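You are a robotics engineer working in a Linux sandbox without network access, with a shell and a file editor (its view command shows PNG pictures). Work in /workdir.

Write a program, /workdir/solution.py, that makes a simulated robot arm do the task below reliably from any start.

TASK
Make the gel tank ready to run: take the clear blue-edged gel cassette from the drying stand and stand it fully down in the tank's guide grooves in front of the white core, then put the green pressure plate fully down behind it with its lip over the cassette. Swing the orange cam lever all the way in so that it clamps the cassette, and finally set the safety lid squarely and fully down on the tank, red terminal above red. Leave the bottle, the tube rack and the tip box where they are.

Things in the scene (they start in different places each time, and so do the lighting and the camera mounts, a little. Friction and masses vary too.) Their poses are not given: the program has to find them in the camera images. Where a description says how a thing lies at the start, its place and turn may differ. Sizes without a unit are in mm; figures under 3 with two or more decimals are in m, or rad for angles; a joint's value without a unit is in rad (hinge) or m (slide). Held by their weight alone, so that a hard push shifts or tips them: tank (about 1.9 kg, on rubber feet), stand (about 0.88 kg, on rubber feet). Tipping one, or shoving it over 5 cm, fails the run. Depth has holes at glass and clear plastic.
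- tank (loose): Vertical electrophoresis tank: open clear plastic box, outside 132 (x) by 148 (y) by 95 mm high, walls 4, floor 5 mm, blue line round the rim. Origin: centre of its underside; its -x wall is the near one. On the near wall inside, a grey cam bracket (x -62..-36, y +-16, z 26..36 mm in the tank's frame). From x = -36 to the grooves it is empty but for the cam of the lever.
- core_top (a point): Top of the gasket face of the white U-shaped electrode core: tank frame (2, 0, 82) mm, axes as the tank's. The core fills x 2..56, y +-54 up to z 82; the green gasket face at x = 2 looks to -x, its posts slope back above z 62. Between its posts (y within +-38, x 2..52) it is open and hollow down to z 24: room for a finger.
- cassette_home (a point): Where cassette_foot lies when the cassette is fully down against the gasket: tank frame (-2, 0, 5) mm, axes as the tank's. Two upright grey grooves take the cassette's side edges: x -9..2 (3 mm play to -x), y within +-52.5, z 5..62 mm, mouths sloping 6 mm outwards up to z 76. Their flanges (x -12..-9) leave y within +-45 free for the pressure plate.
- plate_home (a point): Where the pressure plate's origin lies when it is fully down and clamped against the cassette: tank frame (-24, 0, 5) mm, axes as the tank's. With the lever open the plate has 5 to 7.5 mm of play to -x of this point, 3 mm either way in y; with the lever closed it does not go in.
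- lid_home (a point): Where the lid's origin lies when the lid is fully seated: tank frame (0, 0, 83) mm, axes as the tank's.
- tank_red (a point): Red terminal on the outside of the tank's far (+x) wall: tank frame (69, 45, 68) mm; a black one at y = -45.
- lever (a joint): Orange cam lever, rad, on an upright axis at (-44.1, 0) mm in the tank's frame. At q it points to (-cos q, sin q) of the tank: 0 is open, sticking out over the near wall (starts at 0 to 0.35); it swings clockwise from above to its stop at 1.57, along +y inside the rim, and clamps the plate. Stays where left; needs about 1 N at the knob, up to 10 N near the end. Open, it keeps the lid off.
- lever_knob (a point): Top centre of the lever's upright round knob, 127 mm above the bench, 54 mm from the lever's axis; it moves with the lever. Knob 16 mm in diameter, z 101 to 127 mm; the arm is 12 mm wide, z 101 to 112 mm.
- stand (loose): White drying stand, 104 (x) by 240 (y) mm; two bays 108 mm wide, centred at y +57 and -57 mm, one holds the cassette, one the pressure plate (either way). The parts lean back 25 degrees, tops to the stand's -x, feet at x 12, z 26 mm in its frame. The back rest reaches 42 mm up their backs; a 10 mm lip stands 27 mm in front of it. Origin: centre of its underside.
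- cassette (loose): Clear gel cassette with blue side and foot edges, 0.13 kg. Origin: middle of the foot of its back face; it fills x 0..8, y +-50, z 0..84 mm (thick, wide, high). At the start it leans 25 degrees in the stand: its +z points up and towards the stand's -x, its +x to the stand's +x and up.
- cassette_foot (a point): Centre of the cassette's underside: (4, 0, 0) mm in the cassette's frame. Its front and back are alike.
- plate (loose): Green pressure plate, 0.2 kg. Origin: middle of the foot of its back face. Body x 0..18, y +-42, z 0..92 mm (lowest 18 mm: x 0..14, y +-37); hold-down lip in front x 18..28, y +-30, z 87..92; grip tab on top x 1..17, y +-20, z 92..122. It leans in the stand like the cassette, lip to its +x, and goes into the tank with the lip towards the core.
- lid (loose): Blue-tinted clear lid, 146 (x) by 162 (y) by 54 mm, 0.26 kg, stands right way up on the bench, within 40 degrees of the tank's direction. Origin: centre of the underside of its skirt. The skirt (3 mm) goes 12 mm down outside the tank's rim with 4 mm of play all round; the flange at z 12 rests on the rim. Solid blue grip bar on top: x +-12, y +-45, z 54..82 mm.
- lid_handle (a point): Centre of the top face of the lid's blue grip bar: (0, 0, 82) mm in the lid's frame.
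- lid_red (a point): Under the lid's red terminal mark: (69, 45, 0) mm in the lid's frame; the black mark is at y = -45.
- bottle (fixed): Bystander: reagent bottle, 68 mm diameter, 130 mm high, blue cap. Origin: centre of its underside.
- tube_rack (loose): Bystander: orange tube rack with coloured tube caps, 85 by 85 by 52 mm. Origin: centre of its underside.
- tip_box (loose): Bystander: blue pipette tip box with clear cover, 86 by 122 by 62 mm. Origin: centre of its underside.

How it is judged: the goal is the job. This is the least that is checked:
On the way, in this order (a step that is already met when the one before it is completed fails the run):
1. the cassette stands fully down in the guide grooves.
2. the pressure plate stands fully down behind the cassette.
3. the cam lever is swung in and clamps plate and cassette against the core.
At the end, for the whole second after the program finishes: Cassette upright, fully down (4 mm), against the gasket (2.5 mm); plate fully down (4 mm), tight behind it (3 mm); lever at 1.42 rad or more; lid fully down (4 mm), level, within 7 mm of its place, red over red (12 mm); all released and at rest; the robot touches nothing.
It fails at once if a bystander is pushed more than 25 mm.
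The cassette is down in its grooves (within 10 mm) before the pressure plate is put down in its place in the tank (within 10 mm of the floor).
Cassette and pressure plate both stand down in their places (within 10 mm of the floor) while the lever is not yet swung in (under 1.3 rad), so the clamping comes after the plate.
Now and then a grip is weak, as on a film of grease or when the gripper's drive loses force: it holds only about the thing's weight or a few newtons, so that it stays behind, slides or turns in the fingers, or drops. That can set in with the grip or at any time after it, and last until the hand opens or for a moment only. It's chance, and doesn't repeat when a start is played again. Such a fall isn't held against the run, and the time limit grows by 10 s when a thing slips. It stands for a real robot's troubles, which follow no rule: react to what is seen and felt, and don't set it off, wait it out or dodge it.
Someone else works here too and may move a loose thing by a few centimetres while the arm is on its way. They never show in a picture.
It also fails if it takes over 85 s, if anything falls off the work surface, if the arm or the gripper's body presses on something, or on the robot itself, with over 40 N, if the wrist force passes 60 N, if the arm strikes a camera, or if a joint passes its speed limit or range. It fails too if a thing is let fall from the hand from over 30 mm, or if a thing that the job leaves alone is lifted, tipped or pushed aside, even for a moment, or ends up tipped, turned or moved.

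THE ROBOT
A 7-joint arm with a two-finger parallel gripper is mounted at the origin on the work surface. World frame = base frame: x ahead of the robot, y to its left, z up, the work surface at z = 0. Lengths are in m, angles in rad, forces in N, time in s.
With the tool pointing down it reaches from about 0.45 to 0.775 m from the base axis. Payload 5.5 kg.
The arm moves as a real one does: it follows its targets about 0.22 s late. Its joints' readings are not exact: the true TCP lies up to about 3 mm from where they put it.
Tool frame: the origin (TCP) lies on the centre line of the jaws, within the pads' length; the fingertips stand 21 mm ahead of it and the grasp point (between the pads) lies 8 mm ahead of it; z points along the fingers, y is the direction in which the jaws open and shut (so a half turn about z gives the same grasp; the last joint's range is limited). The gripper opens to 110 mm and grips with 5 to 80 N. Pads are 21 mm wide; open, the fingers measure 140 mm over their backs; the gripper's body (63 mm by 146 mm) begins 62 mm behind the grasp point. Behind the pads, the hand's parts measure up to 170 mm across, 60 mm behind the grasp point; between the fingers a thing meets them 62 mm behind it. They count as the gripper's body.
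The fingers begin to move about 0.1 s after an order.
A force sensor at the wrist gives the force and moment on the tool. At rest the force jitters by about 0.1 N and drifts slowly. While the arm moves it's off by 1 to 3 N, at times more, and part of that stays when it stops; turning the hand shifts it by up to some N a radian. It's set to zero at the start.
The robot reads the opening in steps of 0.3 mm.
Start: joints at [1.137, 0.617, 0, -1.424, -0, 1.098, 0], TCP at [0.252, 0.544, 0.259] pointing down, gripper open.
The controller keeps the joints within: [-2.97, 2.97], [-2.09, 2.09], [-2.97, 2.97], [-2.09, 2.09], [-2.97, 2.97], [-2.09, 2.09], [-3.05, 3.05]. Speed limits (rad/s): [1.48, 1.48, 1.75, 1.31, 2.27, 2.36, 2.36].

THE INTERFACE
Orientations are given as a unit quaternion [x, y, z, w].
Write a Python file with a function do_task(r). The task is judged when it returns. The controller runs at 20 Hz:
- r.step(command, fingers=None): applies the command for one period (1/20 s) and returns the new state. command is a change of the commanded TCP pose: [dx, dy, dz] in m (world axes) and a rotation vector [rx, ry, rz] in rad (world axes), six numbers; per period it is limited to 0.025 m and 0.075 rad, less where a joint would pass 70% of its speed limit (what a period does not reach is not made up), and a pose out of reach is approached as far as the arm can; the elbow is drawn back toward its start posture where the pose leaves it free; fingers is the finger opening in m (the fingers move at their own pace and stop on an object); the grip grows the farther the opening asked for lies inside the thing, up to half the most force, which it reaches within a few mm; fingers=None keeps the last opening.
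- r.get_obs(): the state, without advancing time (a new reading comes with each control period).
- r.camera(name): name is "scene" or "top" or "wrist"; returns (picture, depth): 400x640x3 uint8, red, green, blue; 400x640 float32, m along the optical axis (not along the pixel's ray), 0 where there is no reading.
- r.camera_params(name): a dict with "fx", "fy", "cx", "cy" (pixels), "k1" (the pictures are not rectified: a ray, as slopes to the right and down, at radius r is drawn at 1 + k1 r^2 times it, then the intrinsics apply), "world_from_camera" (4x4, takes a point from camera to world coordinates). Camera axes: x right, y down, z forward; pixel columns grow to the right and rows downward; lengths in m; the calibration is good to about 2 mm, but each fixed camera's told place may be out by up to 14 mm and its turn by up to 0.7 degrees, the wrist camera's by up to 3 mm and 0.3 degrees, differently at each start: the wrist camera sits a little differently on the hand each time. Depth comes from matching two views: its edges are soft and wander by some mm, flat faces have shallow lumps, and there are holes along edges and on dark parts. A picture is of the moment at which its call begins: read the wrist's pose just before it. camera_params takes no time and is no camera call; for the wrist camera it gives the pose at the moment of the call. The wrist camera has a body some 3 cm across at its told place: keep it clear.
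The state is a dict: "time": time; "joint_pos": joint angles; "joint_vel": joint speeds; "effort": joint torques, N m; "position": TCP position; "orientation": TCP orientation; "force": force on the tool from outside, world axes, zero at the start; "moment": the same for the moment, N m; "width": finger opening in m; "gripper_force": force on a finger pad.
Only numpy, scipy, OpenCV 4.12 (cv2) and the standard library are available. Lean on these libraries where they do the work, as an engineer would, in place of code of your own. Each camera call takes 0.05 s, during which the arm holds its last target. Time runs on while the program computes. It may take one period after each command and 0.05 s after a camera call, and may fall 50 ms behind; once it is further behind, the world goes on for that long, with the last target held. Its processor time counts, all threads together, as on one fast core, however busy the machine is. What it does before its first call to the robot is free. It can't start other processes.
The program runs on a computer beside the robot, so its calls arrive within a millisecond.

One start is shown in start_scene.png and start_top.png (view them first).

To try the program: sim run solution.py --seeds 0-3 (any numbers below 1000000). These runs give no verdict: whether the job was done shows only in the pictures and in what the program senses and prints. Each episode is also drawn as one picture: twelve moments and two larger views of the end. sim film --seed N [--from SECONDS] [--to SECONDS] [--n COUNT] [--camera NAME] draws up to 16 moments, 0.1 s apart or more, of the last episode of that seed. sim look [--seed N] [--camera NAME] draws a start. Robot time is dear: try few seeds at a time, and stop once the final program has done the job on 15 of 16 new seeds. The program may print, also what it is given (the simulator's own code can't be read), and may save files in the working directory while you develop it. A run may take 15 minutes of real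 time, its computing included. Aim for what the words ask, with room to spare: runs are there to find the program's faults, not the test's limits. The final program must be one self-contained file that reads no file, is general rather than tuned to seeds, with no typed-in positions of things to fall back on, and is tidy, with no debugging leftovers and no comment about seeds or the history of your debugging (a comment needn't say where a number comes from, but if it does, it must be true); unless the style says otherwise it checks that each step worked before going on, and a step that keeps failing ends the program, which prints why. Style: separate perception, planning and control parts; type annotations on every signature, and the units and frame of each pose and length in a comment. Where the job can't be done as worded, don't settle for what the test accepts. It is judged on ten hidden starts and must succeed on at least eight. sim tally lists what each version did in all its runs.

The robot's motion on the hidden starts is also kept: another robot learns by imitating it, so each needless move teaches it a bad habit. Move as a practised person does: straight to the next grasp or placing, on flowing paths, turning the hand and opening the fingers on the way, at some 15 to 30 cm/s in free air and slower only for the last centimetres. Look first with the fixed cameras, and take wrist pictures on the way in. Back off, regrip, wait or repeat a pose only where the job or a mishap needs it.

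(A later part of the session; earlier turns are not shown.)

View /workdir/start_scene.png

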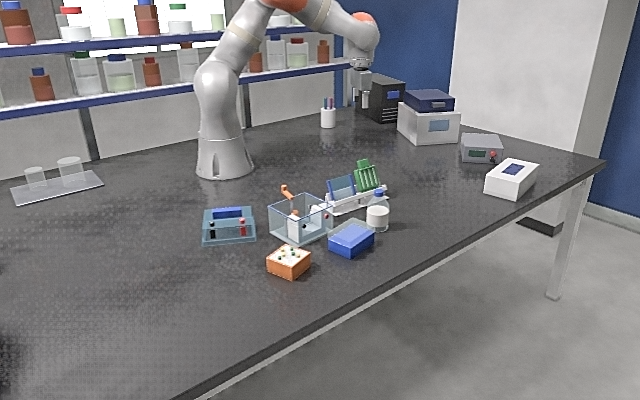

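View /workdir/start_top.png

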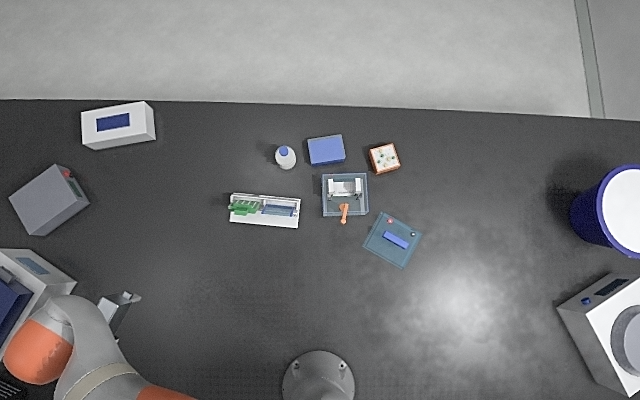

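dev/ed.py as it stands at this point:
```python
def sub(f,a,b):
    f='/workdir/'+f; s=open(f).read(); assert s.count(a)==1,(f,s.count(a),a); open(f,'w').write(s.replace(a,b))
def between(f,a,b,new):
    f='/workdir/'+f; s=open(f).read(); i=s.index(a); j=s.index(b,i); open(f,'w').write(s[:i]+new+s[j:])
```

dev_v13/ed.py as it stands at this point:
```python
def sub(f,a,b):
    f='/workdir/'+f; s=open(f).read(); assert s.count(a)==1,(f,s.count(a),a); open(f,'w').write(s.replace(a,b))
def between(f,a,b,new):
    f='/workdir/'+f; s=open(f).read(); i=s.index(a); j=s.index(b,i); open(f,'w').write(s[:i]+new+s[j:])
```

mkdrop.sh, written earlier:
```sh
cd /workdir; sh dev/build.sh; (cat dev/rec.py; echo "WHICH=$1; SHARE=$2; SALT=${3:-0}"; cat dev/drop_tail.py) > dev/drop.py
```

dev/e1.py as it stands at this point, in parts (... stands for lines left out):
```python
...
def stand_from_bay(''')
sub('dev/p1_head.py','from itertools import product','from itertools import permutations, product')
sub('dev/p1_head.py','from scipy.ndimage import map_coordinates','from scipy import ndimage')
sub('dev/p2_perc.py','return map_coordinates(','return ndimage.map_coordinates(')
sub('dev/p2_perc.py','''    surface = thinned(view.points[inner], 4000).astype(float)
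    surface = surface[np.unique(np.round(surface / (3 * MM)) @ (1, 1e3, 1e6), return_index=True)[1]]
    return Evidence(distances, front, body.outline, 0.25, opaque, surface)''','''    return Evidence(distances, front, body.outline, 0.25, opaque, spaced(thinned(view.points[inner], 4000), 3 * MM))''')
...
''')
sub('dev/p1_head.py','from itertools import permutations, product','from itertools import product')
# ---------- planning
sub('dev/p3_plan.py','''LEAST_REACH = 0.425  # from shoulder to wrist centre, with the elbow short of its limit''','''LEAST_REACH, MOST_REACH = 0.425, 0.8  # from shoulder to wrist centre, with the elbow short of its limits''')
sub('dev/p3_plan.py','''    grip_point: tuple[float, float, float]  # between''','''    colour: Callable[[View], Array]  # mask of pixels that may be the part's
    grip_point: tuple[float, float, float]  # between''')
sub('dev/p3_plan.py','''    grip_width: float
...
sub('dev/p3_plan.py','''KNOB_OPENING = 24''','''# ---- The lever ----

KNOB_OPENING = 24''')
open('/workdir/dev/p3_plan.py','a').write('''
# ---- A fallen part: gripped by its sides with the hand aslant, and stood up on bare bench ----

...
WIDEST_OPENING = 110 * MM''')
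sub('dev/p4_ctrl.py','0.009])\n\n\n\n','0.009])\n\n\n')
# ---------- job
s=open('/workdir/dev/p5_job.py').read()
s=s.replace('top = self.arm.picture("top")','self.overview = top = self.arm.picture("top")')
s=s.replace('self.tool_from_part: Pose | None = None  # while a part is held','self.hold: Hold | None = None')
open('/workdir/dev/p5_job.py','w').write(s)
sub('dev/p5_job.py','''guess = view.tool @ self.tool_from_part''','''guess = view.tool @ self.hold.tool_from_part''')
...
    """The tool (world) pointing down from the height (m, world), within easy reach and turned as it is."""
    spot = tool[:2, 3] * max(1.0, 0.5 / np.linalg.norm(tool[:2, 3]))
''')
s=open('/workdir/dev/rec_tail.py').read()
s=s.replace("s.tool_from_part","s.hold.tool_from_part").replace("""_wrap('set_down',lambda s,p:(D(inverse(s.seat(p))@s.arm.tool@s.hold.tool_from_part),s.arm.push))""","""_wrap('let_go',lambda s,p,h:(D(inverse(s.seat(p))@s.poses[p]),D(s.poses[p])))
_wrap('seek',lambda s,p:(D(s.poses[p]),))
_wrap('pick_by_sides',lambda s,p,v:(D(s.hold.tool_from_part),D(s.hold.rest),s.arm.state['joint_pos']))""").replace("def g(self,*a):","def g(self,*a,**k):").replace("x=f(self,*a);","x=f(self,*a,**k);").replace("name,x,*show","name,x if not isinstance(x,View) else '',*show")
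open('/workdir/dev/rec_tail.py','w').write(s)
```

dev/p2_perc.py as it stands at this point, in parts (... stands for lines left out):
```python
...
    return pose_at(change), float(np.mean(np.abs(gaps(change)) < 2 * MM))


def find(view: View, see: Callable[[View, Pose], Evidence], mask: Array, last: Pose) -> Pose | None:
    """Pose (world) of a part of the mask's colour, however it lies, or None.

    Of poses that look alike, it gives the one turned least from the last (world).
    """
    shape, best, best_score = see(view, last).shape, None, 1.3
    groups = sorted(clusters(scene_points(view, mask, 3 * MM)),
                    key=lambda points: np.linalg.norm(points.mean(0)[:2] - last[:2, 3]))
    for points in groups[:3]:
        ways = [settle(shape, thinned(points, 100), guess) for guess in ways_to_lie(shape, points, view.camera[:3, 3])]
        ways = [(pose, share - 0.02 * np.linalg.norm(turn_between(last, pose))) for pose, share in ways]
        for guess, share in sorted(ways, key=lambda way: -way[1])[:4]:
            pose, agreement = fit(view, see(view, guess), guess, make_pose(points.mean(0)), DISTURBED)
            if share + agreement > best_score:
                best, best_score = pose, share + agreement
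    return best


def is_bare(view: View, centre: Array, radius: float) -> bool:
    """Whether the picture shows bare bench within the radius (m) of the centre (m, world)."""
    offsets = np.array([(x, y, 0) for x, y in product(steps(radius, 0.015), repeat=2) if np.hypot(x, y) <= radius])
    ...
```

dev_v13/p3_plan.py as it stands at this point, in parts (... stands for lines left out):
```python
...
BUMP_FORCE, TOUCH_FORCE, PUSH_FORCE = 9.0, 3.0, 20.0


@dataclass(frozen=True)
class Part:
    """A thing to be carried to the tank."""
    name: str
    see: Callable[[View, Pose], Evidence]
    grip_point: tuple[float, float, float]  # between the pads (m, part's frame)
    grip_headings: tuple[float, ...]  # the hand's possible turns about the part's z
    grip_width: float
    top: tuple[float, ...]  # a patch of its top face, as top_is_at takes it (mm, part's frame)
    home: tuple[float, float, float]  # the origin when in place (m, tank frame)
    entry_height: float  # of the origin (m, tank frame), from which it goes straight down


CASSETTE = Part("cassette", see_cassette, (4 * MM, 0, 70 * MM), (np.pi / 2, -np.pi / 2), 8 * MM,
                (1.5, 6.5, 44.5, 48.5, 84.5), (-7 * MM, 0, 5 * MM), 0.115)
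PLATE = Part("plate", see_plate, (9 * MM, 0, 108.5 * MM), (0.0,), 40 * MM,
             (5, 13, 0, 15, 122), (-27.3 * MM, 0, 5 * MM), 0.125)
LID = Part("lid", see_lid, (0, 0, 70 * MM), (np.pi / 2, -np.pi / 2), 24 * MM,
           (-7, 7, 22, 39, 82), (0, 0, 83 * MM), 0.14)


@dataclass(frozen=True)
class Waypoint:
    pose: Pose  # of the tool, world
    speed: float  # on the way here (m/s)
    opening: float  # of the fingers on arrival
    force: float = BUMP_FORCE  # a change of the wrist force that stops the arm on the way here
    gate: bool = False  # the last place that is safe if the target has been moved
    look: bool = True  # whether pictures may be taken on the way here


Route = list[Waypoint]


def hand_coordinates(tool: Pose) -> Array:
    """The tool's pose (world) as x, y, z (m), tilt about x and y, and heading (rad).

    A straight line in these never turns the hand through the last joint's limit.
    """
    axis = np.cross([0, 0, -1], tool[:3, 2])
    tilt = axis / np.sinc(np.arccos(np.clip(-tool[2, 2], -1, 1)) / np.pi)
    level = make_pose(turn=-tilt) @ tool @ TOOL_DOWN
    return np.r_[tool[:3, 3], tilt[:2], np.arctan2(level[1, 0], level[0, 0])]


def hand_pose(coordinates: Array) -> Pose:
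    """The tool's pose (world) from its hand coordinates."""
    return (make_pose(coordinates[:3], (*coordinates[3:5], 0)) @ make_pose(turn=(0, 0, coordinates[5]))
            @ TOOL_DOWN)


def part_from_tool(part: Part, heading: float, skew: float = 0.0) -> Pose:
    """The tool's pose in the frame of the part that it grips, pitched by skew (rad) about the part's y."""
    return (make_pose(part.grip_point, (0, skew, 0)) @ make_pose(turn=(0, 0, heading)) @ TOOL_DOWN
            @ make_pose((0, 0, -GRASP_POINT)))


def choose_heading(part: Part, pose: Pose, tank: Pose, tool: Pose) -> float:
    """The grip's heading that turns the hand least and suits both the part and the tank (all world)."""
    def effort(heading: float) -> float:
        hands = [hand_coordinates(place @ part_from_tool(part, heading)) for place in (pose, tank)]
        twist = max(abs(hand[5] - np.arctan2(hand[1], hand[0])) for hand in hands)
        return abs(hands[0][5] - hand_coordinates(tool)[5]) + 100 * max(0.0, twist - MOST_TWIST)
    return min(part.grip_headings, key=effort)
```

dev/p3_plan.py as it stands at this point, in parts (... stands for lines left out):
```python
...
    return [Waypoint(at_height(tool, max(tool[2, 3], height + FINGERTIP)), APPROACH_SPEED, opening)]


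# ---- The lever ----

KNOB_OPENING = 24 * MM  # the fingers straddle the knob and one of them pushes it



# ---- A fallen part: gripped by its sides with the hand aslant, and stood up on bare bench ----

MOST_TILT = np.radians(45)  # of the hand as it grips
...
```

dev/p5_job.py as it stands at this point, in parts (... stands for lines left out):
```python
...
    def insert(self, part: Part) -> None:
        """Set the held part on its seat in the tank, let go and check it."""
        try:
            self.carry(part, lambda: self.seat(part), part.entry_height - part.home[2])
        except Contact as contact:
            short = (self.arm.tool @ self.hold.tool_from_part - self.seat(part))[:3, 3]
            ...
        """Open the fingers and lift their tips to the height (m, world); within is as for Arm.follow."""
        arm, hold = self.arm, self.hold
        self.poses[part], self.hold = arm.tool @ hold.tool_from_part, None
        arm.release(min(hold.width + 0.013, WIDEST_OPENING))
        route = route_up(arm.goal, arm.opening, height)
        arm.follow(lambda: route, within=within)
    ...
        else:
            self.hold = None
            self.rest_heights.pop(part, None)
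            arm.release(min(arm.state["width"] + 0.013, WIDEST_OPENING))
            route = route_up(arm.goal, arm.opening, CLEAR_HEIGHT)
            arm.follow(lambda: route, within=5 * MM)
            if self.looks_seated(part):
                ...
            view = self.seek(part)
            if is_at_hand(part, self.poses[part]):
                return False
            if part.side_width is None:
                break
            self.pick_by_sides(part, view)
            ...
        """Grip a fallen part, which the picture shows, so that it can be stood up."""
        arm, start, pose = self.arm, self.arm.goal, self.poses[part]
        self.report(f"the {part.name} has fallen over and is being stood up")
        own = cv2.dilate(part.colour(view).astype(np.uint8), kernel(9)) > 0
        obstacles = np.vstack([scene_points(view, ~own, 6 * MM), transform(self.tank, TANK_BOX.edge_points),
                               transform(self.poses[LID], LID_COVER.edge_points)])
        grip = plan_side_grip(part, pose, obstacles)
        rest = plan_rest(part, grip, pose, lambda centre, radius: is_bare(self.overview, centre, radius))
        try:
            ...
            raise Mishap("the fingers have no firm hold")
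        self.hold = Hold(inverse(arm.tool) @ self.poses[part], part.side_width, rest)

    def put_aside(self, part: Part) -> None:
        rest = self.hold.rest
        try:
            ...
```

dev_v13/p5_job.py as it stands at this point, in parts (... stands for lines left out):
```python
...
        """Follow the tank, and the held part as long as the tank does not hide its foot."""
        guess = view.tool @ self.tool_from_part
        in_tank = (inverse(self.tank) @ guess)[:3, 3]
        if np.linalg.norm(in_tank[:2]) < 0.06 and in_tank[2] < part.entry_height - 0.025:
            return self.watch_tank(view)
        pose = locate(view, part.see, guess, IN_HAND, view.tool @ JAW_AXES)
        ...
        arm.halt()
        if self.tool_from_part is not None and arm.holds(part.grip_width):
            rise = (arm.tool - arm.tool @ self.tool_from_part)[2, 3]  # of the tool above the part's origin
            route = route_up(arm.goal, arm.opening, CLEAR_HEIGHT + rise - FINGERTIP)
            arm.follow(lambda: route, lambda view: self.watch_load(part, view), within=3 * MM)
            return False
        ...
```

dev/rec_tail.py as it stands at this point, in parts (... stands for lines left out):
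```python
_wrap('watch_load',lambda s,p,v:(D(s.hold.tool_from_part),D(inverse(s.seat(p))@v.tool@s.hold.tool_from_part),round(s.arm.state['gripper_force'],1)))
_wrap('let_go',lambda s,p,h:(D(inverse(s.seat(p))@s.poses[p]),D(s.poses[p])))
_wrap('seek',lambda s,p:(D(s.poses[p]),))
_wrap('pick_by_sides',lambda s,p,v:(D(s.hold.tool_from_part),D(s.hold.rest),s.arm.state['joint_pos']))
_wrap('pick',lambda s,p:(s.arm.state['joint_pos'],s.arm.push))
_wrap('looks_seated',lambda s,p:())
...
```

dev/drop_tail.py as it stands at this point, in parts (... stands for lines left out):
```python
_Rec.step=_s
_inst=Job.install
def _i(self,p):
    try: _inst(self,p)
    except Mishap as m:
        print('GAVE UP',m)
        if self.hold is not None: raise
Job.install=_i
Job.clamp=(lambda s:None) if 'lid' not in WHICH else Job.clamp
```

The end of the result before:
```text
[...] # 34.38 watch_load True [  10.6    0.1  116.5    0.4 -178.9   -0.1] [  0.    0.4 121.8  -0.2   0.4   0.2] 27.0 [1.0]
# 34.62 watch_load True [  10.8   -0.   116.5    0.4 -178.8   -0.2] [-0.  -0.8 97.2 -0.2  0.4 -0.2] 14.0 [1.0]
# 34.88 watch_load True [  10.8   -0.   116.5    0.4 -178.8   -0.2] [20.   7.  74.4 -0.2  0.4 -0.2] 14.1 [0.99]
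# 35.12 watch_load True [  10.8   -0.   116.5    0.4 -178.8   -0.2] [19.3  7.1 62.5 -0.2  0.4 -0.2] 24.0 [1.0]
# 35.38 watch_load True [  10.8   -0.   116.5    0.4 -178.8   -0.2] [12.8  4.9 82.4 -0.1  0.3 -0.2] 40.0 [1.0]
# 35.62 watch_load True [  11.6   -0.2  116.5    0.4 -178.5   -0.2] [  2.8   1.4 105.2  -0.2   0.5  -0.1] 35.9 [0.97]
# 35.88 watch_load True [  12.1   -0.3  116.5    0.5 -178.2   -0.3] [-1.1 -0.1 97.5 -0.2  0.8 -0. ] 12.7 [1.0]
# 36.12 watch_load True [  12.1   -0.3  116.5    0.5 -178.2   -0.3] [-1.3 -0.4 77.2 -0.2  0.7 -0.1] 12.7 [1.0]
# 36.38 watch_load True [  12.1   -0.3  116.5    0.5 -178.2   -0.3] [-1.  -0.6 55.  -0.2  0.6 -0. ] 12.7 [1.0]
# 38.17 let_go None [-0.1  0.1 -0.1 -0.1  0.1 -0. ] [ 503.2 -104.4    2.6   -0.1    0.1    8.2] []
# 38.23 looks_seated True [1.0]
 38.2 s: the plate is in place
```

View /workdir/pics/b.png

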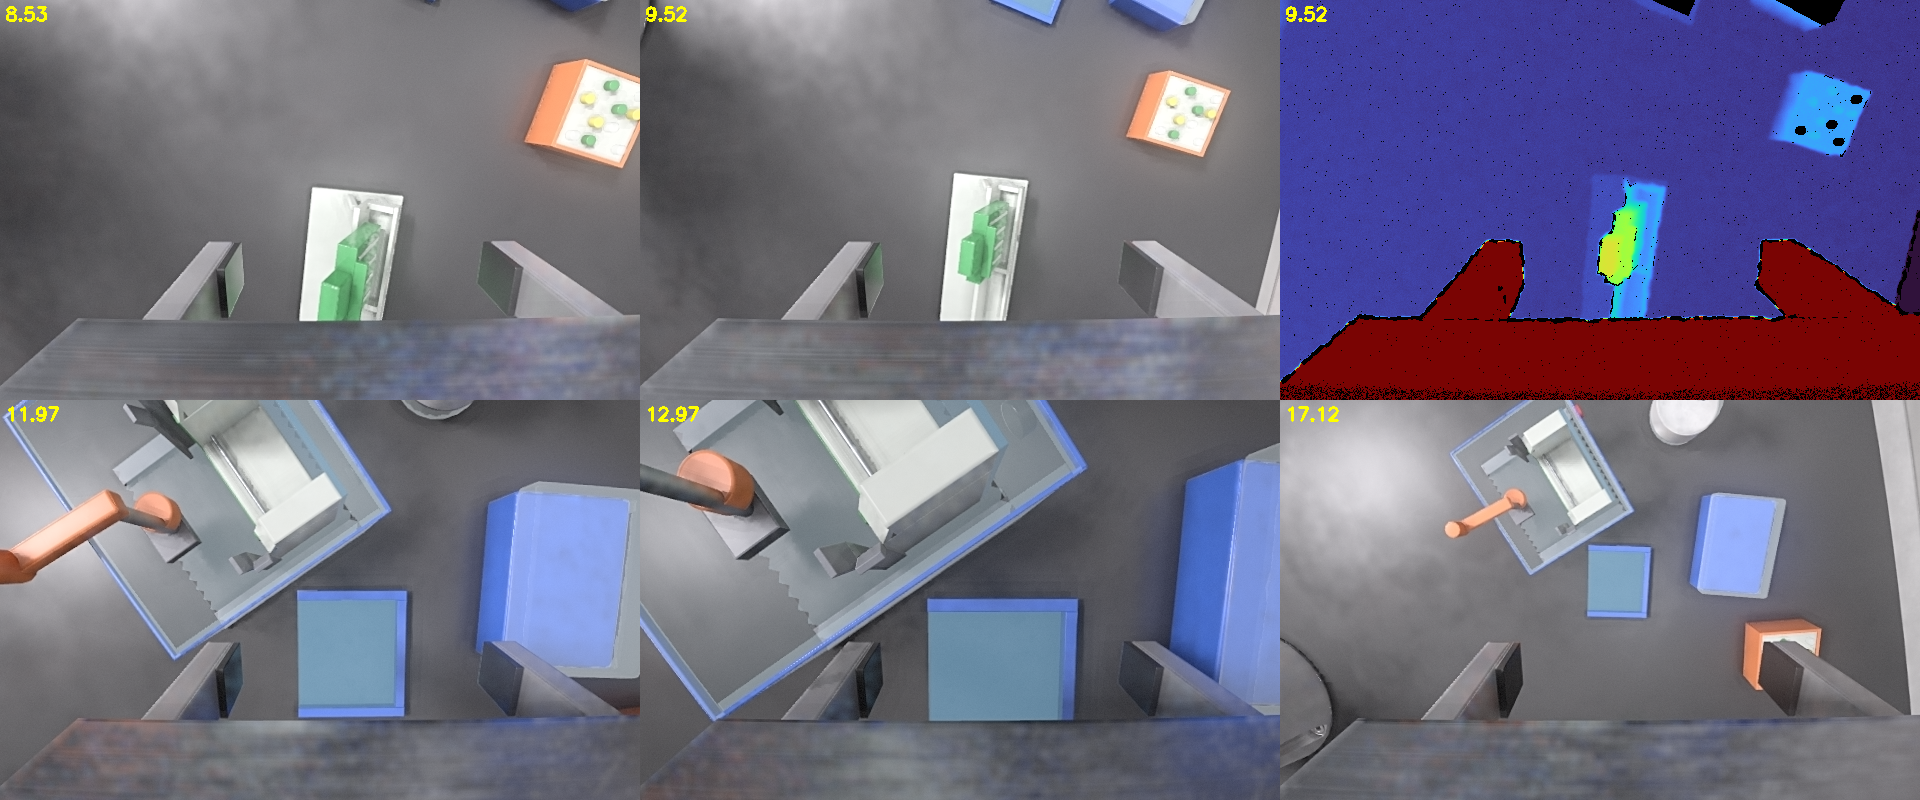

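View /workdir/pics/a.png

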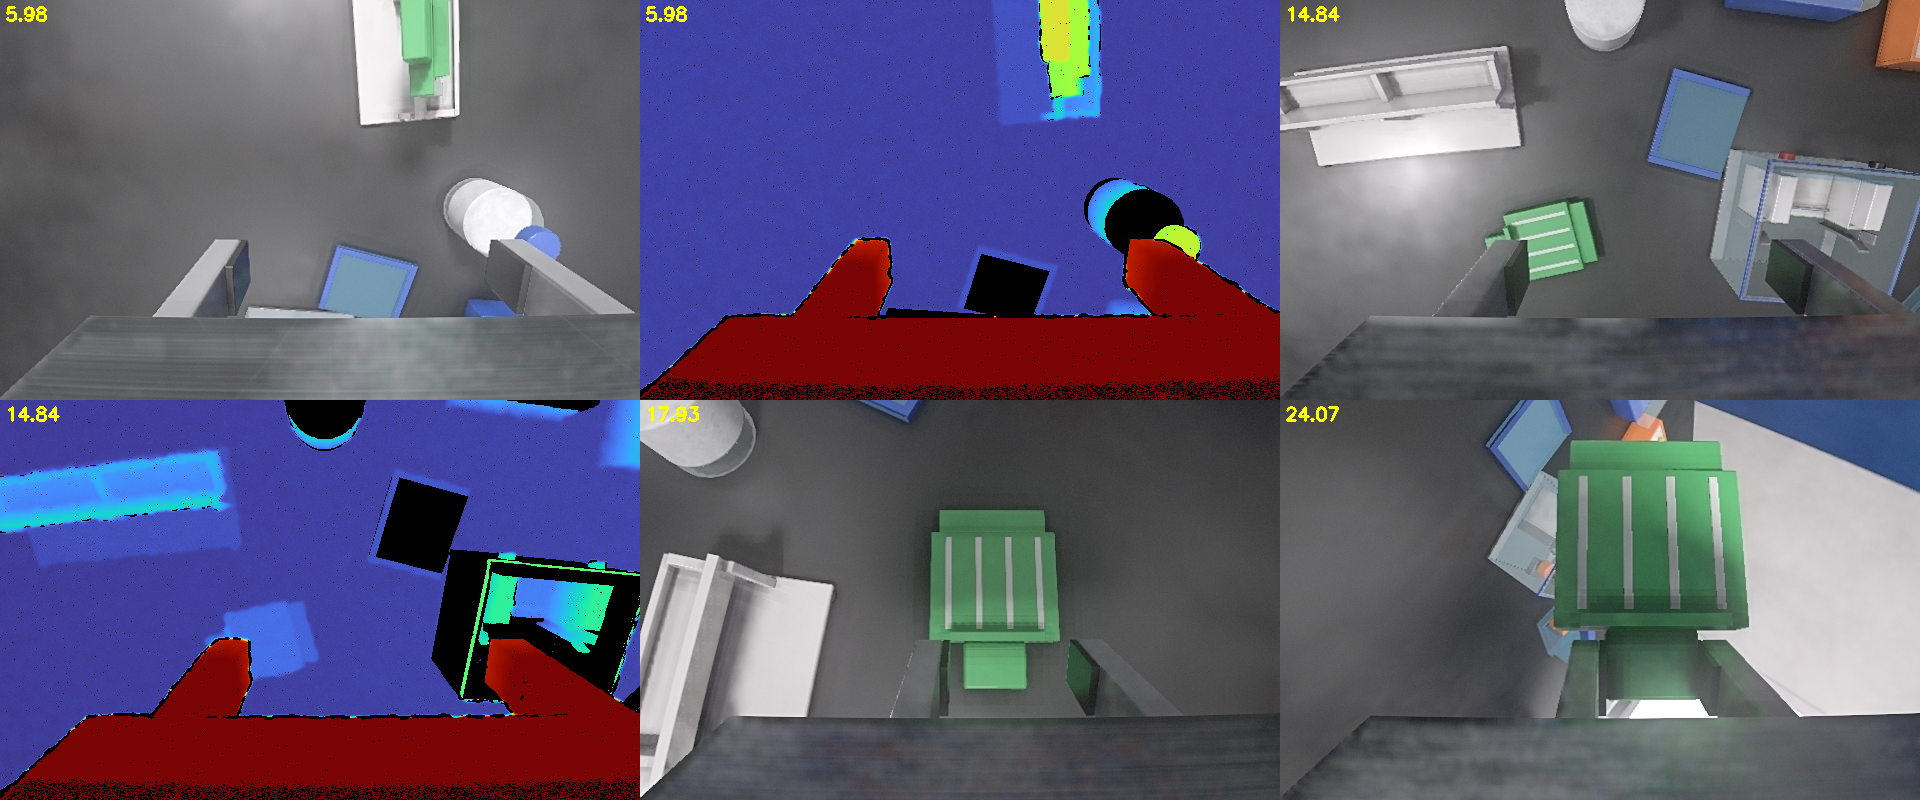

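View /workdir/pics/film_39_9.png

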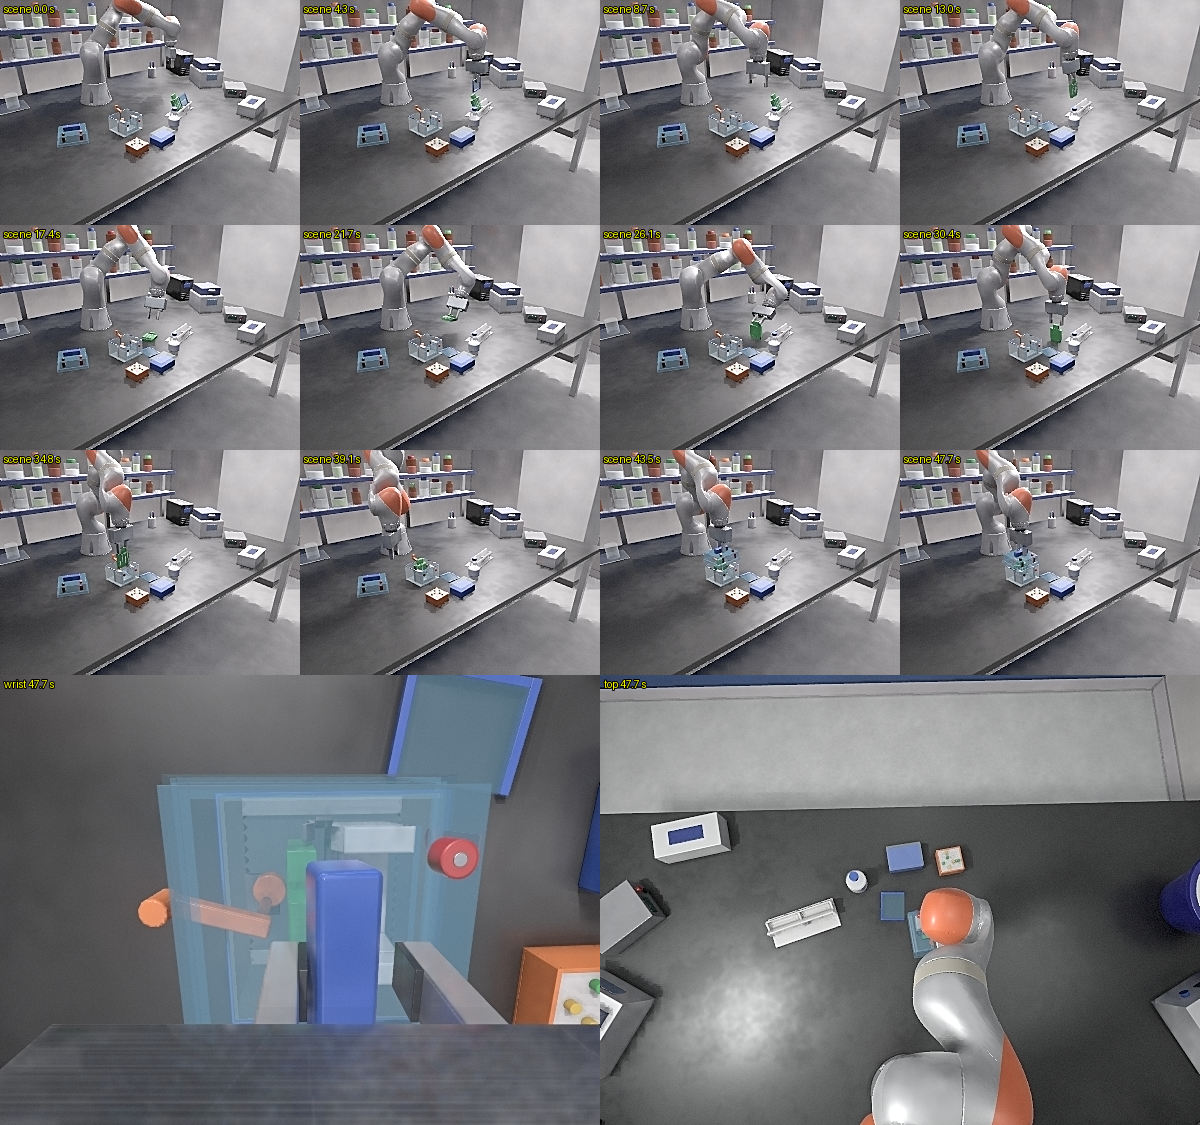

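```bash
cd /workdir/dev && cat > e2.py <<'E'
from ed import *
sub('dev/p2_perc.py','def find(view: View, see: Callable[[View, Pose], Evidence], mask: Array, last: Pose)','def find(view: View, shape: Shape, mask: Array, see: Callable[[View, Pose], Evidence], last: Pose)')
sub('dev/p2_perc.py','''    shape, best, best_score = see(view, last).shape, None, 1.3
    groups = sorted(clusters(scene_points(view, mask, 3 * MM)),
                    key=lambda points: np.linalg.norm(points.mean(0)[:2] - last[:2, 3]))
    for points in groups[:3]:
''','''    best, best_score = None, 1.3
    for points in clusters(scene_points(view, mask, 3 * MM)):
''')
sub('dev/p2_perc.py','''        for guess, share in sorted(ways, key=lambda way: -way[1])[:4]:
''','''        for guess, share in sorted(ways, key=lambda way: -way[1])[:4]:
            if share + 1 < best_score:
                break
''')
between('dev/p3_plan.py','@dataclass(frozen=True)\nclass Part','@dataclass\nclass Hold','''@dataclass(frozen=True)
class EdgeGrip:
    """A way to grip a part that lies on its back or front."""
    height: float  # of the grip along the part's z (m)
    width: float  # between the pads
    jaw_turn: float = 0.0  # of the jaws' direction from the part's y, about its x


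@dataclass(frozen=True)
class Part:
    """A thing to be carried to the tank."""
    name: str
    shape: Shape  # of what gives depth
    colour: Callable[[View], Array]  # mask of the pixels that may be the shape's
    see: Callable[[View, Pose], Evidence]
    grip_point: tuple[float, float, float]  # between the pads (m, part's frame)
    grip_headings: tuple[float, ...]  # the hand's possible turns about the part's z
    grip_width: float
    edge_grips: tuple[EdgeGrip, ...]
    top: tuple[float, ...]  # a patch of its top face, as top_is_at takes it (mm, part's frame)
    home: tuple[float, float, float]  # the origin when in place (m, tank frame)
    entry_gap: float  # above its home, from which it goes straight down


CASSETTE = Part(
    "cassette", CASSETTE_EDGES, lambda view: view.blue > 4, see_cassette,
    grip_point=(4 * MM, 0, 70 * MM), grip_headings=(np.pi / 2, -np.pi / 2), grip_width=8 * MM,
    edge_grips=(EdgeGrip(68 * MM, 100 * MM), EdgeGrip(45 * MM, 100 * MM), EdgeGrip(20 * MM, 100 * MM),
                EdgeGrip(42 * MM, 84 * MM, np.pi / 2), EdgeGrip(42 * MM, 84 * MM, -np.pi / 2)),
    top=(1.5, 6.5, 44.5, 48.5, 84.5), home=(-7 * MM, 0, 5 * MM), entry_gap=0.11)
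PLATE = Part(
    "plate", PLATE_BODY, lambda view: colour_mask(view, view.green, 6), see_plate,
    grip_point=(9 * MM, 0, 108.5 * MM), grip_headings=(0.0,), grip_width=40 * MM,
    edge_grips=(EdgeGrip(111.5 * MM, 40 * MM), EdgeGrip(72 * MM, 84 * MM), EdgeGrip(38 * MM, 84 * MM)),
    top=(5, 13, 0, 15, 122), home=(-27.3 * MM, 0, 5 * MM), entry_gap=0.12)
LID = Part(
    "lid", LID_BAR, lambda view: view.blue > 4, see_lid,
    grip_point=(0, 0, 70 * MM), grip_headings=(np.pi / 2, -np.pi / 2), grip_width=24 * MM, edge_grips=(),
    top=(-7, 7, 22, 39, 82), home=(0, 0, 83 * MM), entry_gap=0.057)


''')
sub('dev/p3_plan.py','''# ---- The lever ----''','''def route_back(tool: Pose, opening: float, height: float) -> Route:
    """Like route_up, but first easing off whatever the hand may be pressing on."""
    return [Waypoint(shifted(tool, (0, 0, 0.015)), 0.03, opening, 2 * PUSH_FORCE), *route_up(tool, opening, height)]


# ---- The lever ----''')
sub('dev/p3_plan.py','''route_up(tool, opening, height)]


# ---- The lever''','''route_up(eased, opening, height)]


# ---- The lever''')
sub('dev/p3_plan.py','''    return [Waypoint(shifted(tool, (0, 0, 0.015)), 0.03,''','''    eased = shifted(tool, (0, 0, 0.015))
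    return [Waypoint(eased, 0.03,''')
s=open('/workdir/dev/p3_plan.py').read(); s=s[:s.index('# ---- A fallen part')]+'''# ---- A fallen part: gripped by its edges with the hand aslant, and stood up on bare bench ----

MOST_TILT = np.radians(46)  # of the hand as it grips
MOST_SKEW = np.radians(66)  # of the hand on a part that it is to stand up
REST_RADIUS = 0.55  # from the base axis, where a part is stood up


def overview_pose(spot: Array, height: float) -> Pose:
    """The tool (world) pointing down from the height over the spot (m, world), or as near as is easy to reach."""
    radius = np.linalg.norm(spot[:2])
    return hand_pose(np.r_[spot[:2] * np.clip(radius, 0.5, 0.7) / radius, height, 0, 0, 0])


def is_at_hand(part: Part, pose: Pose) -> bool:
    """Whether the part (world) stands so that it can be picked in the usual way."""
    return pose[2, 2] > np.cos(MOST_TILT) and any(
        twist(pose @ part_from_tool(part, heading)) < MOST_TWIST for heading in part.grip_headings)


def is_reachable(tool: Pose) -> bool:
    """Whether the arm can take the tool's pose (world)."""
    return twist(tool) < MOST_TWIST and LEAST_REACH < reach(tool) < MOST_REACH


def clear_of(width: float) -> float:
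    """The finger opening (m) that lets a thing of the width (m) in or out."""
    return min(width + 0.013, WIDEST_OPENING)


def can_stand_up(grip: Pose) -> bool:
    """Whether the hand at the grip (tool's pose, part's frame) can stand the part on the bench."""
    lowest = transform(grip, hand_shape(WIDEST_OPENING).corners)[:, 2].min()
    return -grip[2, 2] > np.cos(MOST_SKEW) and lowest > 0.015


def plan_edge_grip(part: Part, pose: Pose, obstacles: Array) -> tuple[Pose, float]:
    """The tool's pose (part's frame) and the width (m) for gripping the fallen part (world).

    The hand lies as nearly along the part as its reach and the obstacles (points; m, world) allow.
    """
    options = []
    for edge, heading, skew in product(part.edge_grips, (0, np.pi), steps(np.radians(135), np.radians(7.5))):
        # The fingertips must stop short of the face that the part lies on.
        tip_corner = (FINGERTIP - GRASP_POINT) * abs(np.sin(skew)) + PAD_WIDTH / 2 * abs(np.cos(skew))
        middle = part.grip_point[0]
        point = (middle + np.sign(skew) * (tip_corner - middle + 1.2 * MM), 0, edge.height)
        grip = make_pose(point, (edge.jaw_turn, 0, 0)) @ part_from_tool(replace(part, grip_point=(0, 0, 0)), heading, skew)
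        if -(pose @ grip)[2, 2] > np.cos(MOST_TILT) and is_reachable(pose @ grip):
            effort = abs(skew) if can_stand_up(grip) else 2 + abs(abs(skew) - np.pi / 2)
            options.append((effort + 0.01 * twist(pose @ grip) - edge.height, grip, edge.width))
    for _, grip, width in sorted(options, key=lambda option: option[0]):
        from_world = inverse(pose @ grip)
        far_below = transform(from_world, pose[:3, 3] - (0, 0, 100))
        if np.sum(hand_shape(clear_of(width)).cast(far_below, transform(from_world, obstacles)) < 1) < 3:
            return grip, width
    raise Mishap("there is no room to grip it where it lies")


def plan_rest(part: Part, grip: Pose, near: Pose, bare: Callable[[Array, float], bool]) -> Pose:
    """Where (world) to put a part held at the grip (tool's pose, part's frame): as near (world) as
    there is bare bench, and so that the hand leans across the arm's direction.

    A grip that cannot stand it up lays it down there, to be gripped anew with room to lean.
    """
    posture, lean = np.eye(4), -np.sign(grip[0, 2])  # the hand is on the part's +x (1) or -x (-1) side
    if not can_stand_up(grip):
        posture, lean = make_pose(turn=(0, -lean * np.pi / 2, 0)), -lean
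        posture = at_height(posture, -transform(posture, part.shape.corners)[:, 2].min())
    places = [make_pose(turn=(0, 0, bearing)) @ make_pose((REST_RADIUS, 0, 0), (0, 0, side * np.pi / 2))
              for bearing, side in product(steps(1.3, 0.1), (1, -1))]
    for place in sorted(places, key=lambda place: distance(place, near)):
        under_wrist = transform(place, np.array([0.15 * lean, 0, 0]))
        if is_reachable(place @ posture @ grip) and bare(place[:3, 3], 0.11) and bare(under_wrist, 0.11):
            return place @ posture
    raise Mishap("there is no bare bench to stand it up on")


def route_to_edge_grip(start: Pose, grasp: Pose, width: float) -> Route:
    """From start across and slowly straight down to the grasp (both world) on a width (m)."""
    opening = clear_of(width)
    return [*route_across(start, at_height(grasp, CLEAR_HEIGHT + 0.04), opening),
            Waypoint(shifted(grasp, (0, 0, 0.06)), INSERT_SPEED, opening, gate=True),
            Waypoint(shifted(grasp, (0, 0, 3 * MM)), 0.035, opening),
            Waypoint(grasp, CREEP_SPEED, opening, TOUCH_FORCE, look=False)]


'''
s=s.replace('''def part_from_tool(part: Part, heading: float, skew: float = 0.0) -> Pose:
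    """The tool's pose in the frame of the part that it grips, pitched by skew (rad) about the part's y."""
    return (make_pose(part.grip_point, (0, skew, 0)) @ make_pose(turn=(0, 0, heading)) @ TOOL_DOWN
            @ make_pose((0, 0, -GRASP_POINT)))''','''def from_above(heading: float, skew: float) -> Pose:
    """The tool's pose for gripping a frame's origin from its +z, at a heading and pitched by skew about y (rad)."""
    return make_pose(turn=(0, skew, 0)) @ make_pose(turn=(0, 0, heading)) @ TOOL_DOWN @ make_pose((0, 0, -GRASP_POINT))


def part_from_tool(part: Part, heading: float, skew: float = 0.0) -> Pose:
    """The tool's pose in the frame of the part that it grips in the usual way."""
    return make_pose(part.grip_point) @ from_above(heading, skew)''').replace("part_from_tool(replace(part, grip_point=(0, 0, 0)), heading, skew)","from_above(heading, skew)")
open('/workdir/dev/p3_plan.py','w').write(s)
sub('dev/p5_job.py','part.entry_height - part.home[2])','part.entry_gap)')
sub('dev/p5_job.py','in_tank[2] < part.entry_height - 0.025','in_tank[2] < part.home[2] + part.entry_gap - 0.025')
sub('dev/p5_job.py','arm.release(min(hold.width + 0.013, WIDEST_OPENING))','arm.release(clear_of(hold.width))')
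sub('dev/p5_job.py','arm.release(min(arm.state["width"] + 0.013, WIDEST_OPENING))\n            route = route_up(','arm.release(clear_of(arm.state["width"]))\n            route = route_back(')
sub('dev/p5_job.py','route = route_up(arm.goal, arm.opening, CLEAR_HEIGHT + rise','route = route_back(arm.goal, arm.opening, CLEAR_HEIGHT + rise')
between('dev/p5_job.py','            if part.side_width is None','    def put_aside','''            self.pick_by_edges(part, view)
            self.put_aside(part)
        raise Mishap("it will not stand up")

    def seek(self, part: Part) -> View:
        """Find the part where it last stood, or else wherever it has fallen; returns the picture that shows it."""
        view = self.arm.picture()
        if self.watch_part(part, view) and is_at_hand(part, self.poses[part]):
            return view
        here, tank = self.arm.tool[:3, 3], self.tank[:3, 3]
        for spot in (here + limited(tank - here, 0.12), tank + limited(tank - here, 0.1)):  # a fall carries it on
            if self.look_down(part, spot, 0.33) is not None:
                view = self.look_down(part, transform(self.poses[part], part.shape.corners.mean(0)), 0.24)
                if view is not None:
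                    return view
        raise Mishap("it is nowhere to be seen")

    def look_down(self, part: Part, spot: Array, height: float) -> View | None:
        """Look for the part from the height over the spot (m, world); returns the picture if it shows it."""
        route = route_across(self.arm.goal, overview_pose(spot, height), WIDEST_OPENING)
        self.arm.follow(lambda: route, within=5 * MM)
        view = self.arm.picture()
        self.watch_tank(view)
        pose = find(view, part.shape, part.colour(view), part.see, self.poses[part])
        if pose is None:
            return None
        self.poses[part] = pose
        return view

    def pick_by_edges(self, part: Part, view: View) -> None:
        """Grip a fallen part, which the picture shows, so that it can be stood up."""
        arm, start = self.arm, self.arm.goal
        self.report(f"the {part.name} has fallen over")
        own = cv2.dilate(part.colour(view).astype(np.uint8), kernel(9)) > 0
        obstacles = np.vstack([scene_points(view, ~own, 6 * MM), transform(self.tank, TANK_BOX.edge_points),
                               transform(self.poses[LID], LID_COVER.edge_points)])
        grip, width = plan_edge_grip(part, self.poses[part], obstacles)
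        rest = plan_rest(part, grip, self.poses[part], lambda centre, radius: is_bare(self.overview, centre, radius))
        try:
            arm.follow(lambda: route_to_edge_grip(start, self.poses[part] @ grip, width),
                       lambda view: self.watch_part(part, view), within=0.5 * MM, must_see=False)
        except Contact:
            if distance(arm.tool, self.poses[part] @ grip) > 3 * MM:
                raise
        if not arm.grip(width):
            raise Mishap("the fingers have no firm hold")
        self.hold = Hold(inverse(arm.tool) @ self.poses[part], width, rest)

''')
sub('dev/p5_job.py','''        own = cv2.dilate(part.colour(view).astype(np.uint8), kernel(9)) > 0
        obstacles = np.vstack([scene_points(view, ~own, 6 * MM), transform(self.tank, TANK_BOX.edge_points),
                               transform(self.poses[LID], LID_COVER.edge_points)])
''','''        obstacles = obstacle_points(view, part.shape, self.poses[part], self.tank, self.poses[LID])
''')
sub('dev/p2_perc.py','''def is_bare(''','''def obstacle_points(view: View, shape: Shape, pose: Pose, tank: Pose, lid: Pose) -> Array:
    """Points (m, world) of all that stands round a part of the shape, with the clear tank and lid (all world)."""
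    points = scene_points(view, view.valid, 6 * MM)
    points = np.vstack([points[shape.gap(transform(inverse(pose), points)) > 6 * MM],
                        transform(tank, TANK_BOX.edge_points), transform(lid, LID_COVER.edge_points)])
    return points[np.linalg.norm(points - pose[:3, 3], axis=1) < 0.35]


def is_bare(''')
sub('dev/rec_tail.py',"_wrap('pick_by_sides'","_wrap('look_down',lambda s,p,a,b:(D(s.poses[p]),))\n_wrap('pick_by_edges'")
sub('dev/drop_tail.py',"""    try: _inst(self,p)
    except Mishap as m:
        print('GAVE UP',m)
        if self.hold is not None: raise
Job.install=_i
Job.clamp=(lambda s:None) if 'lid' not in WHICH else Job.clamp""","""    _inst(self,p)
    if p.name==WHICH[-1]: raise Mishap('test over')
Job.install=_i""")
E
python3 e2.py; sh mkdrop.sh "['cassette','plate']" "(0.3,0.85)"; cd /workdir; sim run dev/drop.py --seeds 1,9,2,6
```

```text
seed 1: ran (35.17 s, 6.67 s of it while the program computed)
  peaks (forces smoothed over 0.04 s; joint_speed as a share of its limit): {'wrist_N': 6.98, 'joint_speed': 0.54}
  printed:
    tag 978b
    DROP 7.0 0.487
      7.3 s: cassette: it has left the fingers
     14.0 s: cassette: it is nowhere to be seen
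     18.1 s: the cassette has fallen over
     19.6 s: cassette: there is no room to grip it where it lies
     27.4 s: the cassette has fallen over
     29.1 s: cassette: there is no room to grip it where it lies
     32.2 s: the cassette has fallen over
     33.8 s: cassette: there is no room to grip it where it lies
    Stopped: the cassette is not in place after 5 attempts
seed 9: stopped at 21.51 s: the force at the wrist passed 60 N (21.51 s, 1.14 s of it while the program computed)
  peaks (forces smoothed over 0.04 s; joint_speed as a share of its limit): {'wrist_N': 67.06, 'joint_speed': 0.56}; upsets: ['tank was moved 22 mm at 11.9 s']
  printed:
    tag 7618
    DROP 4.7667 0.266
      5.0 s: cassette: it has left the fingers
      9.3 s: the cassette has fallen over
     14.6 s: the cassette has slipped 54 mm in the fingers
     18.4 s: cassette: the hand met 10 N
seed 2: ran (22.25 s, 3.1 s of it while the program computed)
  peaks (forces smoothed over 0.04 s; joint_speed as a share of its limit): {'wrist_N': 5.65, 'joint_speed': 0.59}
  printed:
    tag 931d
    DROP 6.4 0.074
      6.7 s: cassette: it has left the fingers
     10.5 s: the cassette has fallen over
     11.0 s: cassette: there is no room to grip it where it lies
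     13.9 s: the cassette has fallen over
     14.3 s: cassette: there is no room to grip it where it lies
     17.0 s: the cassette has fallen over
     17.6 s: cassette: there is no room to grip it where it lies
     20.4 s: the cassette has fallen over
     20.9 s: cassette: there is no room to grip it where it lies
    Stopped: the cassette is not in place after 5 attempts
seed 6: ran (25.76 s, 3.21 s of it while the program computed)
  peaks (forces smoothed over 0.04 s; joint_speed as a share of its limit): {'wrist_N': 7.03, 'joint_speed': 0.54}
  printed:
    tag 73fb
    DROP 5.0 0.206
      5.3 s: cassette: it has left the fingers
     10.8 s: the cassette has fallen over
     11.2 s: cassette: there is no room to grip it where it lies
     15.1 s: the cassette has fallen over
     15.4 s: cassette: there is no room to grip it where it lies
     19.8 s: cassette: it is nowhere to be seen
     24.4 s: cassette: it is nowhere to be seen
    Stopped: the cassette is not in place after 5 attempts
seed 1 drawn, picture: /workdir/pics/film_43_1.png
seed 2 drawn, picture: /workdir/pics/film_43_2.png
seed 6 drawn, picture: /workdir/pics/film_43_6.png
seed 9 drawn, picture: /workdir/pics/film_43_9.png
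4 run
```

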